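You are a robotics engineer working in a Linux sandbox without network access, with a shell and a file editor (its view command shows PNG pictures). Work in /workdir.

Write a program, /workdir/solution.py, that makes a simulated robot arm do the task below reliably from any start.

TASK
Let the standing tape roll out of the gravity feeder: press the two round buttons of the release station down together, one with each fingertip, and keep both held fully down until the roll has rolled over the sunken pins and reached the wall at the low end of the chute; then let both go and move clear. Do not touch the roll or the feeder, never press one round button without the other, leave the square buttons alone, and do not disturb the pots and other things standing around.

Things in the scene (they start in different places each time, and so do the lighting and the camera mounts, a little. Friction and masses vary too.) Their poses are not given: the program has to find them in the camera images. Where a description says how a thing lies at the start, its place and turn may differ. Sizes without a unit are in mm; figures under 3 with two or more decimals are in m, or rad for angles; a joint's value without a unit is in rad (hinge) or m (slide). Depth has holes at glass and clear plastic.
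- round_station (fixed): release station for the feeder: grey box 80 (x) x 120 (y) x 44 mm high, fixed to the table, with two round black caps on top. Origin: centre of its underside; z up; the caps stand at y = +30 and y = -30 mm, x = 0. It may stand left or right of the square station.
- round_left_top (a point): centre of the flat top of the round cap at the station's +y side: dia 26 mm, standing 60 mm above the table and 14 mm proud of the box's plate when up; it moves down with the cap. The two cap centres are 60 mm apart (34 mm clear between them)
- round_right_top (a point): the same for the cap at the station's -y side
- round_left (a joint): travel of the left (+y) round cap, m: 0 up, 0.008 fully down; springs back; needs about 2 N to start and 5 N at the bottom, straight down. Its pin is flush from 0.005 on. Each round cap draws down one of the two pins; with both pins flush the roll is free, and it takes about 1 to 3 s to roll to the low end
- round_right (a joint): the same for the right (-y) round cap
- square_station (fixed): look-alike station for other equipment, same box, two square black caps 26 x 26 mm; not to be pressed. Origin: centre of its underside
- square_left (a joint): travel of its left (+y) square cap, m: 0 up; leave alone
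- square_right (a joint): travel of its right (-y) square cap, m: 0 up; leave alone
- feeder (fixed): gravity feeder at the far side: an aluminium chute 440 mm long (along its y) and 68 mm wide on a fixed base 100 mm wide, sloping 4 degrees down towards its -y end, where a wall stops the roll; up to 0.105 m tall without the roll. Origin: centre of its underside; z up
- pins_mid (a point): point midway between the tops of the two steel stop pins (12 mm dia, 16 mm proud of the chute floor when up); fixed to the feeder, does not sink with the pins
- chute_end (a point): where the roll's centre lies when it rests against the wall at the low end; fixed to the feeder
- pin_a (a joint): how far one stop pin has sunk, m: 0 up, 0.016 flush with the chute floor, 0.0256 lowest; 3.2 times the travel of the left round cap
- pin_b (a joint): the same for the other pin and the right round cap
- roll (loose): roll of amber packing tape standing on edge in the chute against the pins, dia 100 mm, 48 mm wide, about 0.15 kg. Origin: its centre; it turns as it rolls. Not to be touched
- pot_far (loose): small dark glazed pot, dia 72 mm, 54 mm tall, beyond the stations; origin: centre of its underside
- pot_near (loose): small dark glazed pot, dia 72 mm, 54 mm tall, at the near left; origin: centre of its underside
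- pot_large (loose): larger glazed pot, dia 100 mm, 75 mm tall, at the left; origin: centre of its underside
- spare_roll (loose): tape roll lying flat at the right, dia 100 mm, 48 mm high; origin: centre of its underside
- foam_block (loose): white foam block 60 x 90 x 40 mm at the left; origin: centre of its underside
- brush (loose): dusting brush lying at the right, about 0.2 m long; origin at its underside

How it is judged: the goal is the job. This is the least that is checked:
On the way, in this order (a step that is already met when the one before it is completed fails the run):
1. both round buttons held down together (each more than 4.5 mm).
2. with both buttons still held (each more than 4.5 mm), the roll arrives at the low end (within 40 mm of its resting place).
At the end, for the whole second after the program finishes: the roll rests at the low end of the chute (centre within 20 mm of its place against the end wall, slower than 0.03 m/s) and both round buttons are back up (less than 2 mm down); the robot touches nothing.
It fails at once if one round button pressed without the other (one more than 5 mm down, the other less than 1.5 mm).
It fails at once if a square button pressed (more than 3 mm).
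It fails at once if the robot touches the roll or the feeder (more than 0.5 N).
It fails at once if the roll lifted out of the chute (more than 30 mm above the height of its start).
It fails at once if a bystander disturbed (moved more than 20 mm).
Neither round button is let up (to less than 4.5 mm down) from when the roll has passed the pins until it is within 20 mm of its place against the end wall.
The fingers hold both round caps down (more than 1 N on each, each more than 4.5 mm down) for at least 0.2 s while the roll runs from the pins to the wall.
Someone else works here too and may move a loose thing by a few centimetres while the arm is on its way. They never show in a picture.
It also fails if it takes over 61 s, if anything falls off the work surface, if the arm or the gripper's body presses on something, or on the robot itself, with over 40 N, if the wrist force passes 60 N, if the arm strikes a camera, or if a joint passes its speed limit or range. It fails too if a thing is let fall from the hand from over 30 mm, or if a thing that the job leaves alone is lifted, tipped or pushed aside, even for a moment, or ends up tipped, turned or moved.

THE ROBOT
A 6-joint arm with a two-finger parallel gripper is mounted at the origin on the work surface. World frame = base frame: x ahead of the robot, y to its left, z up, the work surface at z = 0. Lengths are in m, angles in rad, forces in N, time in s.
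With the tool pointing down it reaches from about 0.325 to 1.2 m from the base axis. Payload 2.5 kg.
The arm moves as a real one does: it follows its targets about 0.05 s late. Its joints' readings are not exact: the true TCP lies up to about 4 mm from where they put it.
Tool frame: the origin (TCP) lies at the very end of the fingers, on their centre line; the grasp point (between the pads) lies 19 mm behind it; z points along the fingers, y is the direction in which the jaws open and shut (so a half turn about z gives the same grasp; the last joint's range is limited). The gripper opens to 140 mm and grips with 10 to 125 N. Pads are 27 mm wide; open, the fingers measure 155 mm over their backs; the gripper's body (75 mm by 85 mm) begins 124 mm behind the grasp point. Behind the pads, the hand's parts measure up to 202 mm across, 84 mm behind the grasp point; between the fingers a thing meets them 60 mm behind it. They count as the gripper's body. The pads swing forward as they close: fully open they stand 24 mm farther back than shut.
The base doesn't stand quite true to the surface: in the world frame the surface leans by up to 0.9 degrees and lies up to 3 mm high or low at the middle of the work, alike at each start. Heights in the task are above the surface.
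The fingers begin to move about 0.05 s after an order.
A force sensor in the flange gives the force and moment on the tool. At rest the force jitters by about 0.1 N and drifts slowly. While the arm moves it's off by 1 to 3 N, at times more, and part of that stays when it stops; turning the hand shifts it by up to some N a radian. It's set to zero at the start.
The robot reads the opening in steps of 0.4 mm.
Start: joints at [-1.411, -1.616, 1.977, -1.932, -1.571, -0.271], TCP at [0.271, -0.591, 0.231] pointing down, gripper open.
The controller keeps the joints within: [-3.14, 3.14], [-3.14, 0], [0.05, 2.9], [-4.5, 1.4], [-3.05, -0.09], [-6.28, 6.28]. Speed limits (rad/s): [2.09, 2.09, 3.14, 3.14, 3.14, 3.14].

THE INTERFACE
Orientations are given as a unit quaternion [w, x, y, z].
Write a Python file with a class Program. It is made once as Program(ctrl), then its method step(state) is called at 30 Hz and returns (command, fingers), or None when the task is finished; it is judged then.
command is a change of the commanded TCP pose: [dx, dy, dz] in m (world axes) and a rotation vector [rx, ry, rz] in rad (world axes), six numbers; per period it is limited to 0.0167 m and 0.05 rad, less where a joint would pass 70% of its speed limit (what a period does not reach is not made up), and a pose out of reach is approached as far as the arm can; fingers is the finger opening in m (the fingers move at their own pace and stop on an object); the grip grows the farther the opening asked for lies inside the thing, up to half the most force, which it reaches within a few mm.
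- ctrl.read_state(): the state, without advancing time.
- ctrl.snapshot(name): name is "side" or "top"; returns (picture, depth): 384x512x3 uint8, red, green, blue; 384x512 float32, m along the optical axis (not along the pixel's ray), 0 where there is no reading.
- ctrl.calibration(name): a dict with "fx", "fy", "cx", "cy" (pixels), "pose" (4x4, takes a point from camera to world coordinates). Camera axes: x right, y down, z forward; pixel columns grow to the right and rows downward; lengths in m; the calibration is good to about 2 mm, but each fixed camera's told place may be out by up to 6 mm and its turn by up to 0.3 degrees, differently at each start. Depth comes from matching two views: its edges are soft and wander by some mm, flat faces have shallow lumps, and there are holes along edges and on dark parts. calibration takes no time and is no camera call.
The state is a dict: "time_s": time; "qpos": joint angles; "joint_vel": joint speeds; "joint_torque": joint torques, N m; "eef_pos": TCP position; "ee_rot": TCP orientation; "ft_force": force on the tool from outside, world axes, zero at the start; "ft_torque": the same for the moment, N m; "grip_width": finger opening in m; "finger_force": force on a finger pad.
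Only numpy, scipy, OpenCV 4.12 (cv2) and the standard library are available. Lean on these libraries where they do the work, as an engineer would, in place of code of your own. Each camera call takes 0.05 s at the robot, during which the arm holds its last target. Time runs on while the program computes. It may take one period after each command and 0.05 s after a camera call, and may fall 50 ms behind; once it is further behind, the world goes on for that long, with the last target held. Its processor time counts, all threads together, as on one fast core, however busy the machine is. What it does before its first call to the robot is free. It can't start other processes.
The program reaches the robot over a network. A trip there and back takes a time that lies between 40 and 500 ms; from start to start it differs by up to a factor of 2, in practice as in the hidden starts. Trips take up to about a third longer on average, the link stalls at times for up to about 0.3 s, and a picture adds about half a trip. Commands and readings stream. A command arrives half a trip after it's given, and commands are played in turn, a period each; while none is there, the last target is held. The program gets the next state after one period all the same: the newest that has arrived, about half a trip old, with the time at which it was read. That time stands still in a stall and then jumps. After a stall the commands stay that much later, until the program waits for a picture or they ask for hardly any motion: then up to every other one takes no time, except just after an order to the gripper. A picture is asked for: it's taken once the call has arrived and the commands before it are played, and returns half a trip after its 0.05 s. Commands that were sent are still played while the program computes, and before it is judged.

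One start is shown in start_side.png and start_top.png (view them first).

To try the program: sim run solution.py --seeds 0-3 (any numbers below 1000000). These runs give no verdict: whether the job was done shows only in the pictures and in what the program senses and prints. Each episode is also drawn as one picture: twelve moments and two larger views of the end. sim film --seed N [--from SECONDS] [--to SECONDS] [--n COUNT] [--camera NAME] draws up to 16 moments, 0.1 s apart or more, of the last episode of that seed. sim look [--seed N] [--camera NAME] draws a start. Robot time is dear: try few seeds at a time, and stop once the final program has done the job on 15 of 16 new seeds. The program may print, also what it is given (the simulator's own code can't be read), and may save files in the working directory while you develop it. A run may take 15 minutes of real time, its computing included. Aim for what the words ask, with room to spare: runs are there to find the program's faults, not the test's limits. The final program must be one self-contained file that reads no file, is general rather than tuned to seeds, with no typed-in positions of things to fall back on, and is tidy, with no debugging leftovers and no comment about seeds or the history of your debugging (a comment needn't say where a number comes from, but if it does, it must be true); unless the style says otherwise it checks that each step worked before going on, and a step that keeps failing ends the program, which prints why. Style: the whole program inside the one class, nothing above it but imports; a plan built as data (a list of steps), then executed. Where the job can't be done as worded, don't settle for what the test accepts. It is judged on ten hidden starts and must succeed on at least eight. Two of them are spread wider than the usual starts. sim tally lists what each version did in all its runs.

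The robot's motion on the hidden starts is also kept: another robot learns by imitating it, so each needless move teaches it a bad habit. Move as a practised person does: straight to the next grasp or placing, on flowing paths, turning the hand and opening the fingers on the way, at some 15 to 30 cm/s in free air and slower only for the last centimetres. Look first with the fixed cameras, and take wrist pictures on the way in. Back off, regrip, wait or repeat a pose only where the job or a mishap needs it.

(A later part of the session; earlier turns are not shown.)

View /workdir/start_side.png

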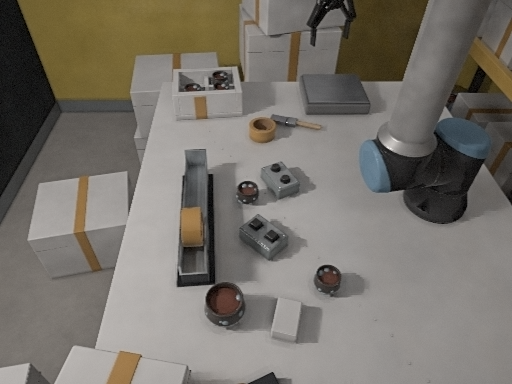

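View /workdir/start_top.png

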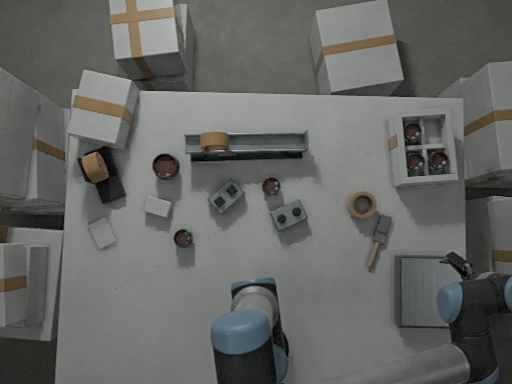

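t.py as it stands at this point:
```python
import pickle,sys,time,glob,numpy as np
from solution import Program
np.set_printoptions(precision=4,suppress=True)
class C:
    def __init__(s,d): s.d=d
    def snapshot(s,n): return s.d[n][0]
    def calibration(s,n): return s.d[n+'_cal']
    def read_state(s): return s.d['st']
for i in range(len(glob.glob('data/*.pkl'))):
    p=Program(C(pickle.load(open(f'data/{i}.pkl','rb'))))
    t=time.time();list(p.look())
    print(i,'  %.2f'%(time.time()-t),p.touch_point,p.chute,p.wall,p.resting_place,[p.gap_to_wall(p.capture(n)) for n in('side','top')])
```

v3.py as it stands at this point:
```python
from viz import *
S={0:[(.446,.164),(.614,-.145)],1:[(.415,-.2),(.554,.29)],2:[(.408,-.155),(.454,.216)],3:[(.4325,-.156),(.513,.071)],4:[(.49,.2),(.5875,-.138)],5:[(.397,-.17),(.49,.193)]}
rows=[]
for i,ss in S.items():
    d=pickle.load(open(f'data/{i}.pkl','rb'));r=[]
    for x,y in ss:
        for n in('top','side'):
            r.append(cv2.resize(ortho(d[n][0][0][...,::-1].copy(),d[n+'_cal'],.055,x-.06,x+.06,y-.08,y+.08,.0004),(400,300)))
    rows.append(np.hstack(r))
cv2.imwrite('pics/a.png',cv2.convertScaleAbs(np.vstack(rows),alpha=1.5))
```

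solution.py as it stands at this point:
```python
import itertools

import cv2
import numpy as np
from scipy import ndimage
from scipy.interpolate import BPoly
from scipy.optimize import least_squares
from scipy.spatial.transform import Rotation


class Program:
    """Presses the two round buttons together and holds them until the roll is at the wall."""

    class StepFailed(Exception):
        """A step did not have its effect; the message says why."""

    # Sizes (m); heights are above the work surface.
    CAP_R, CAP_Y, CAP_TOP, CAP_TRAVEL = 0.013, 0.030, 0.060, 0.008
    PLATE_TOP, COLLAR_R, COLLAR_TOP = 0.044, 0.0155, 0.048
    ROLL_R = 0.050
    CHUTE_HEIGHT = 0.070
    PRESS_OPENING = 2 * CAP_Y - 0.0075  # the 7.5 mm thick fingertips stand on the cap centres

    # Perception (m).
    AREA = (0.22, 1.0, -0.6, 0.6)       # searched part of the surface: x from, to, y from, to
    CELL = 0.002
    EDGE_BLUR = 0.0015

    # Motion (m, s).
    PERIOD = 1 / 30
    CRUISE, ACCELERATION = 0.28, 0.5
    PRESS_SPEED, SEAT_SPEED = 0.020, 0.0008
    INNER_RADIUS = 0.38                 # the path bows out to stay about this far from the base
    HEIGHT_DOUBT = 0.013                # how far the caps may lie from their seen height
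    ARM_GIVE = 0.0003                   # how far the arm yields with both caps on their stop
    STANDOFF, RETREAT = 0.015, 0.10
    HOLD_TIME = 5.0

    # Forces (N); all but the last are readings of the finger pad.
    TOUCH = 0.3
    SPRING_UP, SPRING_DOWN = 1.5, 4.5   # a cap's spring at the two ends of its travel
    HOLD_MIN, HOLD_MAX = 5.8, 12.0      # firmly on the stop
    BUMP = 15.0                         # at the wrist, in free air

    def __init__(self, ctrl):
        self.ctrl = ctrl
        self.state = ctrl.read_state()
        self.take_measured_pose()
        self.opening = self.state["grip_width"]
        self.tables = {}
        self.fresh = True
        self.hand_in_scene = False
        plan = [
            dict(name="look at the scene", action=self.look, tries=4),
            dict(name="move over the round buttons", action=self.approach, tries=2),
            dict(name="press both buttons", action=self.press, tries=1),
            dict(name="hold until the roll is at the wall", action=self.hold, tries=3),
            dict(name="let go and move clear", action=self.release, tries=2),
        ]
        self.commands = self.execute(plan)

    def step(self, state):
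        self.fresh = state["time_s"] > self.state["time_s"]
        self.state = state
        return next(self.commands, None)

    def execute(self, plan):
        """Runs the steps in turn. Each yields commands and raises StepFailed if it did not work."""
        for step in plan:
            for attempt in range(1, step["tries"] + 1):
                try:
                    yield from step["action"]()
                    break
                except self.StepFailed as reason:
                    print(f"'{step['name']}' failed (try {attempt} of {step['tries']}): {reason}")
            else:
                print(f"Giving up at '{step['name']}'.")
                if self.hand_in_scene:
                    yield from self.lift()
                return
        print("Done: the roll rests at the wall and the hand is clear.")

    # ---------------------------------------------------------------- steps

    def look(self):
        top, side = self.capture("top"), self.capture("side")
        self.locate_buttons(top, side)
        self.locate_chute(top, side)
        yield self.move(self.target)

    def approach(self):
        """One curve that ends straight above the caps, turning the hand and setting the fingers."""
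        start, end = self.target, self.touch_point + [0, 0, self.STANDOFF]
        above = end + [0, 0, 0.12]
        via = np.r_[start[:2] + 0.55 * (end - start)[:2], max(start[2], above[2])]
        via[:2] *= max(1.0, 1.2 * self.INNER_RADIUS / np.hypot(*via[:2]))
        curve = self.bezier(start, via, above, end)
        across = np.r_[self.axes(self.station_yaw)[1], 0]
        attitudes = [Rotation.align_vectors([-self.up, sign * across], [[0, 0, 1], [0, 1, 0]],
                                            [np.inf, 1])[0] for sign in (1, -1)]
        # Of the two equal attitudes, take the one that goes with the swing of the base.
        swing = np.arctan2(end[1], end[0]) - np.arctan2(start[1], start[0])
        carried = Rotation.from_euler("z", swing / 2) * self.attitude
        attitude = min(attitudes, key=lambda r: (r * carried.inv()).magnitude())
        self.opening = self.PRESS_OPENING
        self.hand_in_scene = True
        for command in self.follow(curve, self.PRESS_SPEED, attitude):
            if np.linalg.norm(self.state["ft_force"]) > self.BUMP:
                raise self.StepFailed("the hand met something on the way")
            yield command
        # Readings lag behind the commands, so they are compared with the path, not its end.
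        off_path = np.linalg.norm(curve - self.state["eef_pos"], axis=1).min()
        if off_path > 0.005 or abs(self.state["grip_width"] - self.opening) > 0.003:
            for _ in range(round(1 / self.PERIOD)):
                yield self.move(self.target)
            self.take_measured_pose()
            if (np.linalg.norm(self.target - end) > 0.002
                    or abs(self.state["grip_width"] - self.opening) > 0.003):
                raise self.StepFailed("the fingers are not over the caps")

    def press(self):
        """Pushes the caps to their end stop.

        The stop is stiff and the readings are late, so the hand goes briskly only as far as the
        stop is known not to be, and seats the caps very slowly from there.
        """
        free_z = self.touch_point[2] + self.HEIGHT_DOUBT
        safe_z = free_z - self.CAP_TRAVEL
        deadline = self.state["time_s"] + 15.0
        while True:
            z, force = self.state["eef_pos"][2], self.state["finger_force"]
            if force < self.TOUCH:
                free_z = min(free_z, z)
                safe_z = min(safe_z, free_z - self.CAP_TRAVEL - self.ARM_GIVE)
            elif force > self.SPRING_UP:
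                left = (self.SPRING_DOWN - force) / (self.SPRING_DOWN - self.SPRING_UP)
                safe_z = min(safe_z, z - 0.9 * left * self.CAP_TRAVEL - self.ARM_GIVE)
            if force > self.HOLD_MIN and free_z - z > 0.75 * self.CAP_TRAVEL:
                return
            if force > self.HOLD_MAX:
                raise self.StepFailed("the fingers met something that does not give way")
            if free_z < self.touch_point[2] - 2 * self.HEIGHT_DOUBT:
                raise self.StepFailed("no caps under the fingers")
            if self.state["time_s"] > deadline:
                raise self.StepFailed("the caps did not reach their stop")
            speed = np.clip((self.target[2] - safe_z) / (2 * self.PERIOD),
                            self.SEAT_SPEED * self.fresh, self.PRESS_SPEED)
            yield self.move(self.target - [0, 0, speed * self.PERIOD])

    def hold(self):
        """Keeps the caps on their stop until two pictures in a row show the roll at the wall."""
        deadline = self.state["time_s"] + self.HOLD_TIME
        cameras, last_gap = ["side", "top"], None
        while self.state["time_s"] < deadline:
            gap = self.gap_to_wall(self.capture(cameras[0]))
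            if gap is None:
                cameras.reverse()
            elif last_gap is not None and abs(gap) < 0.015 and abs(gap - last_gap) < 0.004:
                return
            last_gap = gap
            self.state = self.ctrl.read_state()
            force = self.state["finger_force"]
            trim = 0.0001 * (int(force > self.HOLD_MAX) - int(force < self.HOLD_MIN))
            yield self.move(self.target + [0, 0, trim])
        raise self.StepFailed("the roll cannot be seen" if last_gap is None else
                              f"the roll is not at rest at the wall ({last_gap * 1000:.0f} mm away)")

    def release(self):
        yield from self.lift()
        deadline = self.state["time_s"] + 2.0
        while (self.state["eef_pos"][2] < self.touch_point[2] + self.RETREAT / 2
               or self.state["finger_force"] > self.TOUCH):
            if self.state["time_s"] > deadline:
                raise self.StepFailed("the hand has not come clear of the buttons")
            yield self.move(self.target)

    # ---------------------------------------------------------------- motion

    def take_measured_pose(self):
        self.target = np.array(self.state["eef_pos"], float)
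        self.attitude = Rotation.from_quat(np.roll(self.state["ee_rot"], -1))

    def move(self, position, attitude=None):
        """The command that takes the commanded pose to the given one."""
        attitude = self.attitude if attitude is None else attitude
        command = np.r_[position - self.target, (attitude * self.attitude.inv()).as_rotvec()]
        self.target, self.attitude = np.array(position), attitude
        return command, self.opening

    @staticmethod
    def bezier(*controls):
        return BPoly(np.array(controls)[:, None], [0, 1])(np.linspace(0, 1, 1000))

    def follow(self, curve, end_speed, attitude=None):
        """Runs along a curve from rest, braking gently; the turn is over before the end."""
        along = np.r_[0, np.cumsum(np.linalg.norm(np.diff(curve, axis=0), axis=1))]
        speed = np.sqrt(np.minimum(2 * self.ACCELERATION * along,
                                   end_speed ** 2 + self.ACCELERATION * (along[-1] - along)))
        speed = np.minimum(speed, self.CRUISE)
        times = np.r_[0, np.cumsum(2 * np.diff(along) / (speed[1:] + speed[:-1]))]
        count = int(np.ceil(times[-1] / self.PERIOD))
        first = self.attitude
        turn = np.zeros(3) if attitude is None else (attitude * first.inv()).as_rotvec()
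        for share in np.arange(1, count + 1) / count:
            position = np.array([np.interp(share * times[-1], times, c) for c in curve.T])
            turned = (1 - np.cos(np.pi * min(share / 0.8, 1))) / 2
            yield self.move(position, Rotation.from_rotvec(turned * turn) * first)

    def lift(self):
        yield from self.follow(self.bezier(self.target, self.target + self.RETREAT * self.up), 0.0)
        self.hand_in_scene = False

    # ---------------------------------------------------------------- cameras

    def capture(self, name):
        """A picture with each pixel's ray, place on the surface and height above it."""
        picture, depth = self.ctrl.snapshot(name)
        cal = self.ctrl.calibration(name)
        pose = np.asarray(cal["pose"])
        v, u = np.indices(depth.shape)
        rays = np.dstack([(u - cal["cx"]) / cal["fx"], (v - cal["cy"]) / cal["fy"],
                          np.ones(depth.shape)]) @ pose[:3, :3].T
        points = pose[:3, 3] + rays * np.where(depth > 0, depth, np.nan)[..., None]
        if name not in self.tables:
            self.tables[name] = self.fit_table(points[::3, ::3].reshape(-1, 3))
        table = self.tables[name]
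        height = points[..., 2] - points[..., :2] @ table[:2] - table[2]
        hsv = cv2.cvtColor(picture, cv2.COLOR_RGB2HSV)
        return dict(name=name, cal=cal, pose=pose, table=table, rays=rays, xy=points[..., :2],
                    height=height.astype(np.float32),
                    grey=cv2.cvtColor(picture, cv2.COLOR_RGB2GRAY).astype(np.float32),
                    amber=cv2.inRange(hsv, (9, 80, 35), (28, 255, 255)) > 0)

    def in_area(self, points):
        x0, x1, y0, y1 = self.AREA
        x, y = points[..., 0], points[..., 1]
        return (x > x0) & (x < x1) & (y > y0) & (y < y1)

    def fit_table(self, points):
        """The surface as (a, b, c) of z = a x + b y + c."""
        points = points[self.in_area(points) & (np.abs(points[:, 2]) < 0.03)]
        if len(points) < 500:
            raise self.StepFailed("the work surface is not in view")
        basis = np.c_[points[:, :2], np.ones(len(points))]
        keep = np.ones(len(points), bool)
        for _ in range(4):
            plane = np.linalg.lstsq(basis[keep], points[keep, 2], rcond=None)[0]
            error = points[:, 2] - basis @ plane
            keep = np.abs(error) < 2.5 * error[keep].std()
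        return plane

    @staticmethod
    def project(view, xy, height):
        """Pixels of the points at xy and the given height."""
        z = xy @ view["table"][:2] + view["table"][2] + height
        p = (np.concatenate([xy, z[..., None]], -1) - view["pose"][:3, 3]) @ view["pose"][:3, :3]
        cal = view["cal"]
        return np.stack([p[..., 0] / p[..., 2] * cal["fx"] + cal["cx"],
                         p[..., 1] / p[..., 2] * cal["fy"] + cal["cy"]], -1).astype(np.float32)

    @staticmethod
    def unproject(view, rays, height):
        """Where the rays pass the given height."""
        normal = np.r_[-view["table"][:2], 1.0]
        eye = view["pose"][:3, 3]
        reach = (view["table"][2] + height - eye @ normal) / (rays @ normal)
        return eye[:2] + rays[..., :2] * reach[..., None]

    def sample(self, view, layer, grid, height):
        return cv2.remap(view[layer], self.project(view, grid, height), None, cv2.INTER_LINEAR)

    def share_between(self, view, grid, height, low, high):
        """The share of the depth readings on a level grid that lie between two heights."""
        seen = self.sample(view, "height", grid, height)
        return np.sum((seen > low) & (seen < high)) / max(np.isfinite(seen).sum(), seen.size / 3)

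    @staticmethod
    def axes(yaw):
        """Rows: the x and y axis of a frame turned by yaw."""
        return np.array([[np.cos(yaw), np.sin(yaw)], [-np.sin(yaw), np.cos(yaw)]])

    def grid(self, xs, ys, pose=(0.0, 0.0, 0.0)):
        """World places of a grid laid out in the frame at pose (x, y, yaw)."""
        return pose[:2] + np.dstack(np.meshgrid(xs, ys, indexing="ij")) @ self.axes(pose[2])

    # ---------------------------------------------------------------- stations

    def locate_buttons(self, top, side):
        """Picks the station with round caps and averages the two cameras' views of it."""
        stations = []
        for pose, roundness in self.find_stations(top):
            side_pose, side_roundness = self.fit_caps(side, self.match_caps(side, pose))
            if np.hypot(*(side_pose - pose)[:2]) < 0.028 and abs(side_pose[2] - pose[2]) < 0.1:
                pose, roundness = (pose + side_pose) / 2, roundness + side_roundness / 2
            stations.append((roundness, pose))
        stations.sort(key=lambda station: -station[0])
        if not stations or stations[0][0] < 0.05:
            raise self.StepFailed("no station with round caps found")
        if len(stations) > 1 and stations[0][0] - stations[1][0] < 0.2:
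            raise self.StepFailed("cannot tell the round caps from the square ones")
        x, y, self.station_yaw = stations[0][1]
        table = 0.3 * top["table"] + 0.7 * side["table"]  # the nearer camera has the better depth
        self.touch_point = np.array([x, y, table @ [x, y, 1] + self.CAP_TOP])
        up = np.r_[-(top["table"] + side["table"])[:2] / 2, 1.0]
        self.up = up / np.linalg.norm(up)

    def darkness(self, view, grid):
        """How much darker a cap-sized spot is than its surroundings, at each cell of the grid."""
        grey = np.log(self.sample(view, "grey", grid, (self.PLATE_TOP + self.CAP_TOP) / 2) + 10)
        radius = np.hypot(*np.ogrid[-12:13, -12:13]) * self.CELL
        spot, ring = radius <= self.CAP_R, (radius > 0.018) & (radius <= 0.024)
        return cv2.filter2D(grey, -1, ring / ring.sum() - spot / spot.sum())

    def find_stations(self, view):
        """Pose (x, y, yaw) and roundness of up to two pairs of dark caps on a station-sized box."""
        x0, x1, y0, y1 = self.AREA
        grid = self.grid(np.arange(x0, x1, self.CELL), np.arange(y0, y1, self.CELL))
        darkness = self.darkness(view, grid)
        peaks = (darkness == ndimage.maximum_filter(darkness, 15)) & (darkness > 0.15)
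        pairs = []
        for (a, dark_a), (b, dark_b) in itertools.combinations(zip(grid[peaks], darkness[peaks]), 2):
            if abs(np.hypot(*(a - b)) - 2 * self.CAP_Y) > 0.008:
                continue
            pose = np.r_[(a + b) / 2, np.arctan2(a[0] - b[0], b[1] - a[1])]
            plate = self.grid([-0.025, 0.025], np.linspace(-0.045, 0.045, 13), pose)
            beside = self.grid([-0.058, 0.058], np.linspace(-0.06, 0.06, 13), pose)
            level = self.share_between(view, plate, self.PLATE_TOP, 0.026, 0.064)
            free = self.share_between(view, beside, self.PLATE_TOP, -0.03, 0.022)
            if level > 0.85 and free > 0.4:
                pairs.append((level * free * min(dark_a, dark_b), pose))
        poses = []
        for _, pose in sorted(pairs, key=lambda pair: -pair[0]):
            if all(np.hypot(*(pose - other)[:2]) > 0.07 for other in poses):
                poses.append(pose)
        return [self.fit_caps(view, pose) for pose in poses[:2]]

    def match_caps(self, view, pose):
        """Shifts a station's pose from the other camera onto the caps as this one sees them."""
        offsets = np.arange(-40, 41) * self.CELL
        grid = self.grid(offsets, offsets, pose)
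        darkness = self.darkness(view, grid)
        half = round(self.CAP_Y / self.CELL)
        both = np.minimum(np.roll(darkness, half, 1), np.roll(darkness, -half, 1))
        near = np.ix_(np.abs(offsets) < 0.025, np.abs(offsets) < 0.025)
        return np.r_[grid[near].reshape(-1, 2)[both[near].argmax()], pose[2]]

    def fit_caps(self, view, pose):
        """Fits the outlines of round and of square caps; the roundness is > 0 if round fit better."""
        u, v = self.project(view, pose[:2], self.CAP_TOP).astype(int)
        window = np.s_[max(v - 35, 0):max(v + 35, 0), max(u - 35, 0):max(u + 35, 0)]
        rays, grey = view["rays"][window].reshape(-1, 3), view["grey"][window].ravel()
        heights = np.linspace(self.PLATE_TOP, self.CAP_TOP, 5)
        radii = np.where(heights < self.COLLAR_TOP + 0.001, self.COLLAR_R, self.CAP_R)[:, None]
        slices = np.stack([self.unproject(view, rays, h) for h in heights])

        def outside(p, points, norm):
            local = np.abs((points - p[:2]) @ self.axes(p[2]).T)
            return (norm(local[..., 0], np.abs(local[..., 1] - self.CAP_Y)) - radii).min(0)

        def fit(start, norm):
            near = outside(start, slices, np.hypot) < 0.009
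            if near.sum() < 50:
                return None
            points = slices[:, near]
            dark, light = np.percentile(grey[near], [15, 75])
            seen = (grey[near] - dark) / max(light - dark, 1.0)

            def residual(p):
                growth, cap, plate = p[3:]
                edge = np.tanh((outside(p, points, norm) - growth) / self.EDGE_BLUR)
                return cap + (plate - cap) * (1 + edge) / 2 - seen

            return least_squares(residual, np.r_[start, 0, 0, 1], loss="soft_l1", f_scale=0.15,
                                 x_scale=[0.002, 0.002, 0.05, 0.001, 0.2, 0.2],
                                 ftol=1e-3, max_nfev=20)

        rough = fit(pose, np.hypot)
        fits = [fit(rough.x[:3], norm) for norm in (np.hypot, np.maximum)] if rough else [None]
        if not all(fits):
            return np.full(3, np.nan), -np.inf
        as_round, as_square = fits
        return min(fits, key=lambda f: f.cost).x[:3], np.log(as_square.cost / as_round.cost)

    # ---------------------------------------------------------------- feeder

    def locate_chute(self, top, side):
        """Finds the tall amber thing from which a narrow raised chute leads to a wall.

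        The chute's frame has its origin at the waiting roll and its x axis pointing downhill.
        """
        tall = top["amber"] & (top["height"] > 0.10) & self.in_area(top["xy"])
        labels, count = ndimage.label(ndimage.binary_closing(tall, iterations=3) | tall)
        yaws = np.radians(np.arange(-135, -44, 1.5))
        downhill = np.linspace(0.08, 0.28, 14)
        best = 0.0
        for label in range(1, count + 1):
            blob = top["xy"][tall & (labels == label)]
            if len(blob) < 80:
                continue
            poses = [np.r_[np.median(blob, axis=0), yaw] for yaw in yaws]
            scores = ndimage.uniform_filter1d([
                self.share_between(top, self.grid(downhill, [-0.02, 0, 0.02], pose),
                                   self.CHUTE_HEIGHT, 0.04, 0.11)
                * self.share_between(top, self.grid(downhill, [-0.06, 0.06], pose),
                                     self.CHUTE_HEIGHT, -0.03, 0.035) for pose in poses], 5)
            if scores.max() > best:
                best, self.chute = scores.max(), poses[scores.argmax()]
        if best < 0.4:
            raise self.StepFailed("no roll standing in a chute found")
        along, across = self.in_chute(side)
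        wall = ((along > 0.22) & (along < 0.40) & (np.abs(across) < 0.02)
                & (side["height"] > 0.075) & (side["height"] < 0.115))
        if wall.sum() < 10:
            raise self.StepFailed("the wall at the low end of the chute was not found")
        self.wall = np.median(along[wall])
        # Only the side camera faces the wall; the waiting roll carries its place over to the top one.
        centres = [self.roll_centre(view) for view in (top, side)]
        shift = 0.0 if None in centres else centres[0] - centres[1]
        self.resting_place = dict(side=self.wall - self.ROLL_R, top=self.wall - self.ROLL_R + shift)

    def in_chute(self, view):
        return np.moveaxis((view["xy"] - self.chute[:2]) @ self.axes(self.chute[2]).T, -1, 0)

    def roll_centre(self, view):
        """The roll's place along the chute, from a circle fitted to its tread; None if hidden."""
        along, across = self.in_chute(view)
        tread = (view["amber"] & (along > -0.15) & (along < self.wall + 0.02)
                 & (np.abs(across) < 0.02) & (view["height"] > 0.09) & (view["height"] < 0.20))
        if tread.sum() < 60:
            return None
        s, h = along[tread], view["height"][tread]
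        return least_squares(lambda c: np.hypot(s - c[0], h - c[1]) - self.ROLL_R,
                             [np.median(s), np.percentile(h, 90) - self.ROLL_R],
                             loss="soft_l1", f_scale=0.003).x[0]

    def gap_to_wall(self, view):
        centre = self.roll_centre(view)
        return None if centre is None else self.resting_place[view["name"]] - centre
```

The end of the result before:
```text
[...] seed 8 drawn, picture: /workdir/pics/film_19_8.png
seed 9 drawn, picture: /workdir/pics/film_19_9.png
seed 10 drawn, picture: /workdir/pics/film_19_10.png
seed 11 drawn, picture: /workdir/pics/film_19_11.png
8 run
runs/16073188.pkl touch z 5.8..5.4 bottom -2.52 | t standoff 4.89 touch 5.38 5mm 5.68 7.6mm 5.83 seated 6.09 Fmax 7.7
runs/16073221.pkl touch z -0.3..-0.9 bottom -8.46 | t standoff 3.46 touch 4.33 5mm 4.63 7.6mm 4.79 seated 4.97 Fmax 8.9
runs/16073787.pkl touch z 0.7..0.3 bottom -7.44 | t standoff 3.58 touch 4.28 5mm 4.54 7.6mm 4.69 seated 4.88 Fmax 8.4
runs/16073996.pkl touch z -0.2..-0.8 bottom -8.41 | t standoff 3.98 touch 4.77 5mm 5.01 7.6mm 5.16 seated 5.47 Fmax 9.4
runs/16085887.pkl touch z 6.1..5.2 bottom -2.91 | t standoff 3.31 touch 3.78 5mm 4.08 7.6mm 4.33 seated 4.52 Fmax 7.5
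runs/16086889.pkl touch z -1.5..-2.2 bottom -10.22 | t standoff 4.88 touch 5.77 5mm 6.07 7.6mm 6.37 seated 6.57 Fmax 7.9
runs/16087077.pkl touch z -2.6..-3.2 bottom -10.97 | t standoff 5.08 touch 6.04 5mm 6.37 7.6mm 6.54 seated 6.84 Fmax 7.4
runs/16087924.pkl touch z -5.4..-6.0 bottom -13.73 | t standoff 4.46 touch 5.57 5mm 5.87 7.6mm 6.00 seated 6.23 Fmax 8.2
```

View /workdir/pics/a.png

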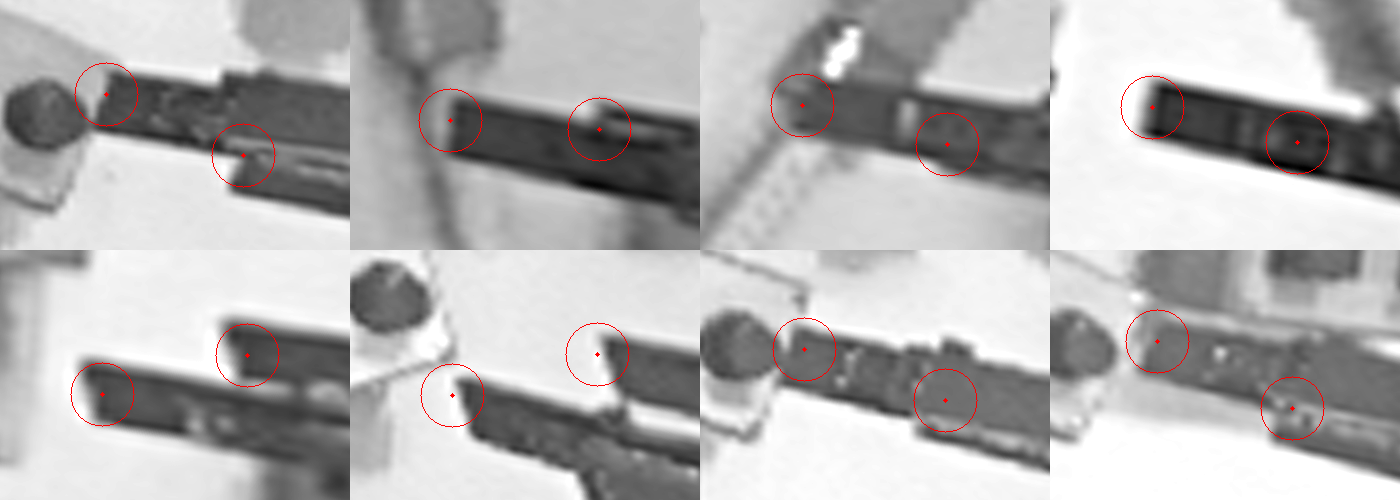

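```bash
cd /workdir; python3 - <<'E'
import pickle,glob,numpy as np,cv2
from solution import Program as P
np.set_printoptions(precision=1,suppress=True)
for f in sorted(glob.glob('runs/*.pkl')):
    d=pickle.load(open(f,'rb'));c=d['contact'];L=d['log'];j=np.argmax(L[:,14]>5.8)
    g={n:min([x[1] for x in d['fits'] if x[0]==n],key=lambda p:np.hypot(*(p[:2]-c[:2]))) for n in('top','side')}
    T=[(p['table']@np.r_[c[:2],1]) for p in d['pics'][:2]];true=L[j,6]-.052
    print(f,'side-top',(g['side']-g['top'])*[1e3,1e3,57.3],'table err top,side',(np.array(T)-true)*1e3,'slopes',np.degrees(d['pics'][0]['table'][:2])*10,np.degrees(d['pics'][1]['table'][:2])*10)
E
```

View /workdir/pics/film_19_8.png

```text
runs/16073188.pkl side-top [ 2.  -3.4 -0.1] table err top,side [-9.9 -3.6] slopes [6.1 1.9] [4.9 1.5]
runs/16073221.pkl side-top [-3.   5.1 -0.5] table err top,side [ 3.4 -0.8] slopes [ 6.9 -0.6] [8.3 0.5]
runs/16073787.pkl side-top [ 1.5  2.6 -0.2] table err top,side [ 0.4 -1. ] slopes [7.6 0. ] [6.5 0.7]
runs/16073996.pkl side-top [ 3.2  1.5 -0. ] table err top,side [0.6 0.3] slopes [6.4 1.1] [7.3 2. ]
runs/16085887.pkl side-top [-2.9  4.5 -0.2] table err top,side [ 0.8 -7.6] slopes [6.7 0.5] [4.8 2.8]
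runs/16086889.pkl side-top [-1.2 -2.1 -1.1] table err top,side [4.1 1.4] slopes [5.9 0.3] [ 5.5 -1.3]
runs/16087077.pkl side-top [7.4 4.8 0.2] table err top,side [4.3 2.4] slopes [3.4 3.6] [5.9 1.9]
runs/16087924.pkl side-top [16.5  2.5  0.6] table err top,side [5.3 5.9] slopes [3.9 0.7] [7.3 1.1]
```

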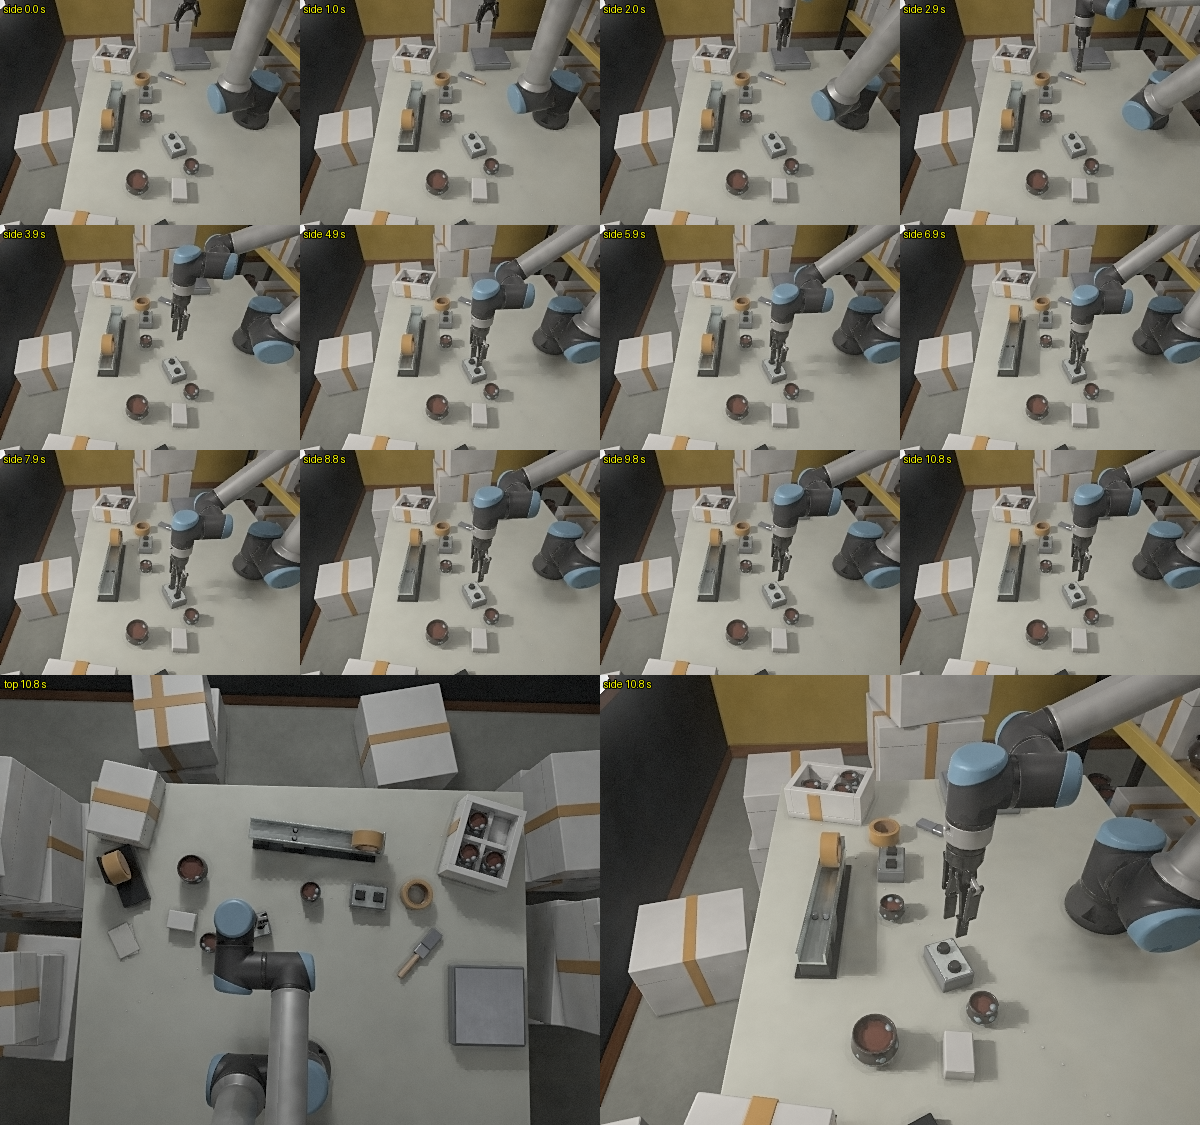

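```bash
cd /workdir; python3 - <<'E'
s=open('solution.py').read()
def R(a,b):
    global s
    assert s.count(a)==1,a
    s=s.replace(a,b)
R('''    EDGE_BLUR = 0.0015
''','''    EDGE_BLUR = 0.0015
    SIDE_WEIGHT = 0.6                   # the side camera is the nearer one, so it counts for more
''')
R('''                pose, roundness = (pose + side_pose) / 2, roundness + side_roundness / 2
''','''                pose = pose + self.SIDE_WEIGHT * (side_pose - pose)
                roundness += side_roundness / 2
''')
R('''0.3 * top["table"] + 0.7 * side["table"]  # the nearer camera has the better depth''','''top["table"] + self.SIDE_WEIGHT * (side["table"] - top["table"])''')
R('''        up = np.r_[-(top["table"] + side["table"])[:2] / 2, 1.0]
''','''        up = np.r_[-table[:2], 1.0]
''')
R('abs(gap) < 0.015 and','gap < 0.015 and')
R('# Perception (m).','# Perception (lengths in m).')
open('solution.py','w').write(s)
E
python3 t.py | cut -c1-60; sim run solution.py --seeds 100-107 | grep -v drawn
```

```text
0   0.29 [0.4472 0.1648 0.0573] [ 0.7158  0.1808 -1.4399] 0.
1   0.27 [ 0.4126 -0.2089  0.0558] [ 0.7003  0.0878 -1.597 ]
2   0.26 [ 0.4116 -0.1495  0.0637] [ 0.7174  0.0822 -1.5708]
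3   0.27 [ 0.4362 -0.1527  0.059 ] [ 0.6847  0.148  -1.4661]
4   0.26 [0.4941 0.1989 0.0534] [ 0.7373  0.2094 -1.5708] 0.
5   0.27 [ 0.401  -0.1701  0.0579] [ 0.7365  0.0998 -1.5708]
seed 100: ran (9.94 s, 0.23 s of it while the program computed)
  peaks (forces smoothed over 0.04 s; joint_speed as a share of its limit): {'wrist_N': 20.14, 'joint_speed': 0.33}
  printed:
    Done: the roll rests at the wall and the hand is clear.
seed 101: ran (9.16 s, 0.14 s of it while the program computed)
  peaks (forces smoothed over 0.04 s; joint_speed as a share of its limit): {'wrist_N': 18.75, 'joint_speed': 0.25}
  printed:
    Done: the roll rests at the wall and the hand is clear.
seed 102: ran (10.63 s, 0.17 s of it while the program computed)
  peaks (forces smoothed over 0.04 s; joint_speed as a share of its limit): {'wrist_N': 19.2, 'joint_speed': 0.34}
  printed:
    Done: the roll rests at the wall and the hand is clear.
seed 103: ran (9.72 s, 0.13 s of it while the program computed)
  peaks (forces smoothed over 0.04 s; joint_speed as a share of its limit): {'wrist_N': 17.24, 'joint_speed': 0.28}
  printed:
    Done: the roll rests at the wall and the hand is clear.
seed 104: ran (10.52 s, 0.16 s of it while the program computed)
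  peaks (forces smoothed over 0.04 s; joint_speed as a share of its limit): {'wrist_N': 19.15, 'joint_speed': 0.33}
  printed:
    Done: the roll rests at the wall and the hand is clear.
seed 105: ran (10.13 s, 0.2 s of it while the program computed)
  peaks (forces smoothed over 0.04 s; joint_speed as a share of its limit): {'wrist_N': 19.26, 'joint_speed': 0.35}
  printed:
    Done: the roll rests at the wall and the hand is clear.
seed 106: ran (8.82 s, 0.19 s of it while the program computed)
  peaks (forces smoothed over 0.04 s; joint_speed as a share of its limit): {'wrist_N': 19.24, 'joint_speed': 0.19}
  printed:
    Done: the roll rests at the wall and the hand is clear.
seed 107: ran (10.62 s, 0.14 s of it while the program computed)
  peaks (forces smoothed over 0.04 s; joint_speed as a share of its limit): {'wrist_N': 20.1, 'joint_speed': 0.32}
  printed:
    Done: the roll rests at the wall and the hand is clear.
8 run
```

```bash
cd /workdir; sim run solution.py --seeds 108-115 | grep -v drawn; sim tally; python3 - <<'E'
import glob,cv2,numpy as np,re
fs=sorted([f for f in glob.glob('pics/film_*_1??.png')],key=lambda f:f[-7:]);print(len(fs))
t=[cv2.imread(f)[675:,600:][30:400,30:480] for f in fs]
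cv2.imwrite('pics/a.png',np.vstack([np.hstack(t[i:i+4]) for i in range(0,16,4)]))
E
sed -n 1,175p solution.py
```

View /workdir/pics/a.png

```text
seed 108: ran (9.87 s, 0.16 s of it while the program computed)
  peaks (forces smoothed over 0.04 s; joint_speed as a share of its limit): {'wrist_N': 19.19, 'joint_speed': 0.33}
  printed:
    Done: the roll rests at the wall and the hand is clear.
seed 109: ran (9.47 s, 0.17 s of it while the program computed)
  peaks (forces smoothed over 0.04 s; joint_speed as a share of its limit): {'wrist_N': 20.4, 'joint_speed': 0.26}
  printed:
    Done: the roll rests at the wall and the hand is clear.
seed 110: ran (9.76 s, 0.11 s of it while the program computed)
  peaks (forces smoothed over 0.04 s; joint_speed as a share of its limit): {'wrist_N': 19.4, 'joint_speed': 0.3}
  printed:
    Done: the roll rests at the wall and the hand is clear.
seed 111: ran (10.32 s, 0.16 s of it while the program computed)
  peaks (forces smoothed over 0.04 s; joint_speed as a share of its limit): {'wrist_N': 19.23, 'joint_speed': 0.34}
  printed:
    Done: the roll rests at the wall and the hand is clear.
seed 112: ran (9.81 s, 0.16 s of it while the program computed)
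  peaks (forces smoothed over 0.04 s; joint_speed as a share of its limit): {'wrist_N': 19.83, 'joint_speed': 0.33}
  printed:
    Done: the roll rests at the wall and the hand is clear.
seed 113: ran (10.44 s, 0.16 s of it while the program computed)
  peaks (forces smoothed over 0.04 s; joint_speed as a share of its limit): {'wrist_N': 18.83, 'joint_speed': 0.34}
  printed:
    Done: the roll rests at the wall and the hand is clear.
seed 114: ran (8.95 s, 0.17 s of it while the program computed)
  peaks (forces smoothed over 0.04 s; joint_speed as a share of its limit): {'wrist_N': 16.61, 'joint_speed': 0.23}
  printed:
    Done: the roll rests at the wall and the hand is clear.
seed 115: ran (9.55 s, 0.17 s of it while the program computed)
  peaks (forces smoothed over 0.04 s; joint_speed as a share of its limit): {'wrist_N': 19.6, 'joint_speed': 0.24}
  printed:
    Done: the roll rests at the wall and the hand is clear.
8 run
version 1, cap.py: 6 runs, on seeds 0-5; peak wrist force 0 N, highest fall 0 mm, largest shift of a thing to be left alone 0 mm
version 2, exp.py: 1 runs, on seeds 2; peak wrist force 61 N, highest fall 0 mm, largest shift of a thing to be left alone 0 mm
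version 3, dev.py: 4 runs, on seeds 0-3; peak wrist force 19 N, highest fall 0 mm, largest shift of a thing to be left alone 0 mm
version 4, dev.py: 8 runs, on seeds 4-11; peak wrist force 21 N, highest fall 0 mm, largest shift of a thing to be left alone 0 mm
version 5, solution.py as it stands: 16 runs, on seeds 100-115; peak wrist force 20 N, highest fall 0 mm, largest shift of a thing to be left alone 0 mm
16
import itertools

import cv2
import numpy as np
from scipy import ndimage
from scipy.interpolate import BPoly
from scipy.optimize import least_squares
from scipy.spatial.transform import Rotation


class Program:
    """Presses the two round buttons together and holds them until the roll is at the wall."""

    class StepFailed(Exception):
        """A step did not have its effect; the message says why."""

    # Sizes (m); heights are above the work surface.
    CAP_R, CAP_Y, CAP_TOP, CAP_TRAVEL = 0.013, 0.030, 0.060, 0.008
    PLATE_TOP, COLLAR_R, COLLAR_TOP = 0.044, 0.0155, 0.048
    ROLL_R = 0.050
    CHUTE_HEIGHT = 0.070
    PRESS_OPENING = 2 * CAP_Y - 0.0075  # the 7.5 mm thick fingertips stand on the cap centres

    # Perception (lengths in m).
    AREA = (0.22, 1.0, -0.6, 0.6)       # searched part of the surface: x from, to, y from, to
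    CELL = 0.002
    EDGE_BLUR = 0.0015
    SIDE_WEIGHT = 0.6                   # the side camera is the nearer one, so it counts for more

    # Motion (m, s).
    PERIOD = 1 / 30
    CRUISE, ACCELERATION = 0.28, 0.5
    PRESS_SPEED, SEAT_SPEED = 0.020, 0.0008
    INNER_RADIUS = 0.38                 # the path bows out to stay about this far from the base
    HEIGHT_DOUBT = 0.013                # how far the caps may lie from their seen height
    ARM_GIVE = 0.0003                   # how far the arm yields with both caps on their stop
    STANDOFF, RETREAT = 0.015, 0.10
    HOLD_TIME = 5.0

    # Forces (N); all but the last are readings of the finger pad.
    TOUCH = 0.3
    SPRING_UP, SPRING_DOWN = 1.5, 4.5   # a cap's spring at the two ends of its travel
    HOLD_MIN, HOLD_MAX = 5.8, 12.0      # firmly on the stop
    BUMP = 15.0                         # at the wrist, in free air

    def __init__(self, ctrl):
        self.ctrl = ctrl
        self.state = ctrl.read_state()
        self.take_measured_pose()
        self.opening = self.state["grip_width"]
        self.tables = {}
        self.fresh = True
        self.hand_in_scene = False
        plan = [
            dict(name="look at the scene", action=self.look, tries=4),
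            dict(name="move over the round buttons", action=self.approach, tries=2),
            dict(name="press both buttons", action=self.press, tries=1),
            dict(name="hold until the roll is at the wall", action=self.hold, tries=3),
            dict(name="let go and move clear", action=self.release, tries=2),
        ]
        self.commands = self.execute(plan)

    def step(self, state):
        self.fresh = state["time_s"] > self.state["time_s"]
        self.state = state
        return next(self.commands, None)

    def execute(self, plan):
        """Runs the steps in turn. Each yields commands and raises StepFailed if it did not work."""
        for step in plan:
            for attempt in range(1, step["tries"] + 1):
                try:
                    yield from step["action"]()
                    break
                except self.StepFailed as reason:
                    print(f"'{step['name']}' failed (try {attempt} of {step['tries']}): {reason}")
            else:
                print(f"Giving up at '{step['name']}'.")
                if self.hand_in_scene:
                    yield from self.lift()
                return
        print("Done: the roll rests at the wall and the hand is clear.")

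    # ---------------------------------------------------------------- steps

    def look(self):
        top, side = self.capture("top"), self.capture("side")
        self.locate_buttons(top, side)
        self.locate_chute(top, side)
        yield self.move(self.target)

    def approach(self):
        """One curve that ends straight above the caps, turning the hand and setting the fingers."""
        start, end = self.target, self.touch_point + [0, 0, self.STANDOFF]
        above = end + [0, 0, 0.12]
        via = np.r_[start[:2] + 0.55 * (end - start)[:2], max(start[2], above[2])]
        via[:2] *= max(1.0, 1.2 * self.INNER_RADIUS / np.hypot(*via[:2]))
        curve = self.bezier(start, via, above, end)
        across = np.r_[self.axes(self.station_yaw)[1], 0]
        attitudes = [Rotation.align_vectors([-self.up, sign * across], [[0, 0, 1], [0, 1, 0]],
                                            [np.inf, 1])[0] for sign in (1, -1)]
        # Of the two equal attitudes, take the one that goes with the swing of the base.
        swing = np.arctan2(end[1], end[0]) - np.arctan2(start[1], start[0])
        carried = Rotation.from_euler("z", swing / 2) * self.attitude
        attitude = min(attitudes, key=lambda r: (r * carried.inv()).magnitude())
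        self.opening = self.PRESS_OPENING
        self.hand_in_scene = True
        for command in self.follow(curve, self.PRESS_SPEED, attitude):
            if np.linalg.norm(self.state["ft_force"]) > self.BUMP:
                raise self.StepFailed("the hand met something on the way")
            yield command
        # Readings lag behind the commands, so they are compared with the path, not its end.
        off_path = np.linalg.norm(curve - self.state["eef_pos"], axis=1).min()
        if off_path > 0.005 or abs(self.state["grip_width"] - self.opening) > 0.003:
            for _ in range(round(1 / self.PERIOD)):
                yield self.move(self.target)
            self.take_measured_pose()
            if (np.linalg.norm(self.target - end) > 0.002
                    or abs(self.state["grip_width"] - self.opening) > 0.003):
                raise self.StepFailed("the fingers are not over the caps")

    def press(self):
        """Pushes the caps to their end stop.

        The stop is stiff and the readings are late, so the hand goes briskly only as far as the
        stop is known not to be, and seats the caps very slowly from there.
        """
        free_z = self.touch_point[2] + self.HEIGHT_DOUBT
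        safe_z = free_z - self.CAP_TRAVEL
        deadline = self.state["time_s"] + 15.0
        while True:
            z, force = self.state["eef_pos"][2], self.state["finger_force"]
            if force < self.TOUCH:
                free_z = min(free_z, z)
                safe_z = min(safe_z, free_z - self.CAP_TRAVEL - self.ARM_GIVE)
            elif force > self.SPRING_UP:
                left = (self.SPRING_DOWN - force) / (self.SPRING_DOWN - self.SPRING_UP)
                safe_z = min(safe_z, z - 0.9 * left * self.CAP_TRAVEL - self.ARM_GIVE)
            if force > self.HOLD_MIN and free_z - z > 0.75 * self.CAP_TRAVEL:
                return
            if force > self.HOLD_MAX:
                raise self.StepFailed("the fingers met something that does not give way")
            if free_z < self.touch_point[2] - 2 * self.HEIGHT_DOUBT:
                raise self.StepFailed("no caps under the fingers")
            if self.state["time_s"] > deadline:
                raise self.StepFailed("the caps did not reach their stop")
            speed = np.clip((self.target[2] - safe_z) / (2 * self.PERIOD),
                            self.SEAT_SPEED * self.fresh, self.PRESS_SPEED)
            yield self.move(self.target - [0, 0, speed * self.PERIOD])

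    def hold(self):
        """Keeps the caps on their stop until two pictures in a row show the roll at the wall."""
        deadline = self.state["time_s"] + self.HOLD_TIME
        cameras, last_gap = ["side", "top"], None
        while self.state["time_s"] < deadline:
            gap = self.gap_to_wall(self.capture(cameras[0]))
            if gap is None:
                cameras.reverse()
            elif last_gap is not None and gap < 0.015 and abs(gap - last_gap) < 0.004:
                return
            last_gap = gap
            self.state = self.ctrl.read_state()
            force = self.state["finger_force"]
            trim = 0.0001 * (int(force > self.HOLD_MAX) - int(force < self.HOLD_MIN))
            yield self.move(self.target + [0, 0, trim])
        raise self.StepFailed("the roll cannot be seen" if last_gap is None else
                              f"the roll is not at rest at the wall ({last_gap * 1000:.0f} mm away)")

    def release(self):
        yield from self.lift()
        deadline = self.state["time_s"] + 2.0
        while (self.state["eef_pos"][2] < self.touch_point[2] + self.RETREAT / 2
               or self.state["finger_force"] > self.TOUCH):
            if self.state["time_s"] > deadline:
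                raise self.StepFailed("the hand has not come clear of the buttons")
```

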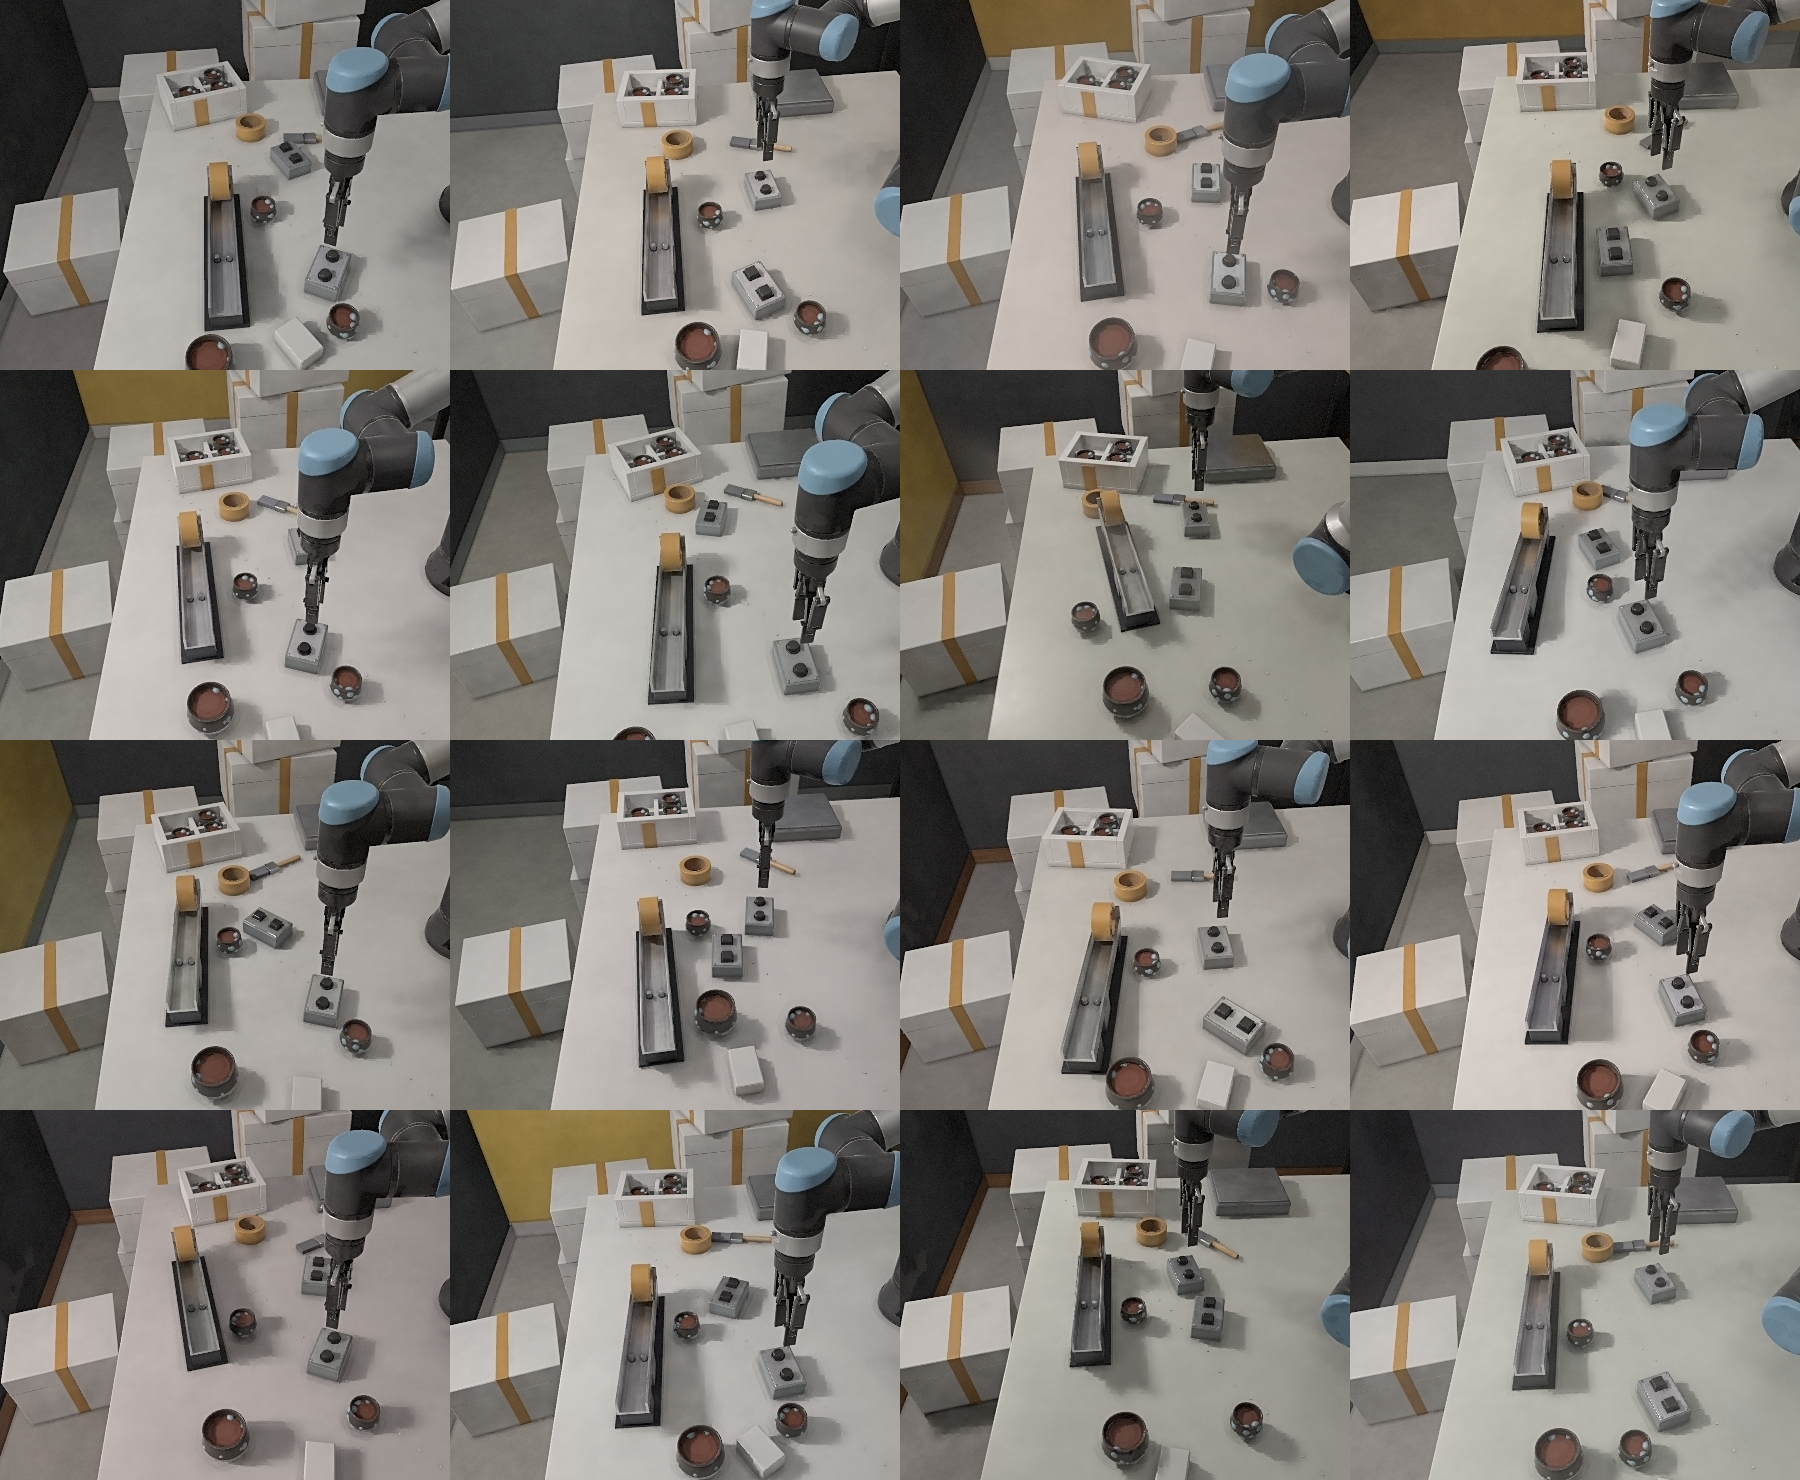

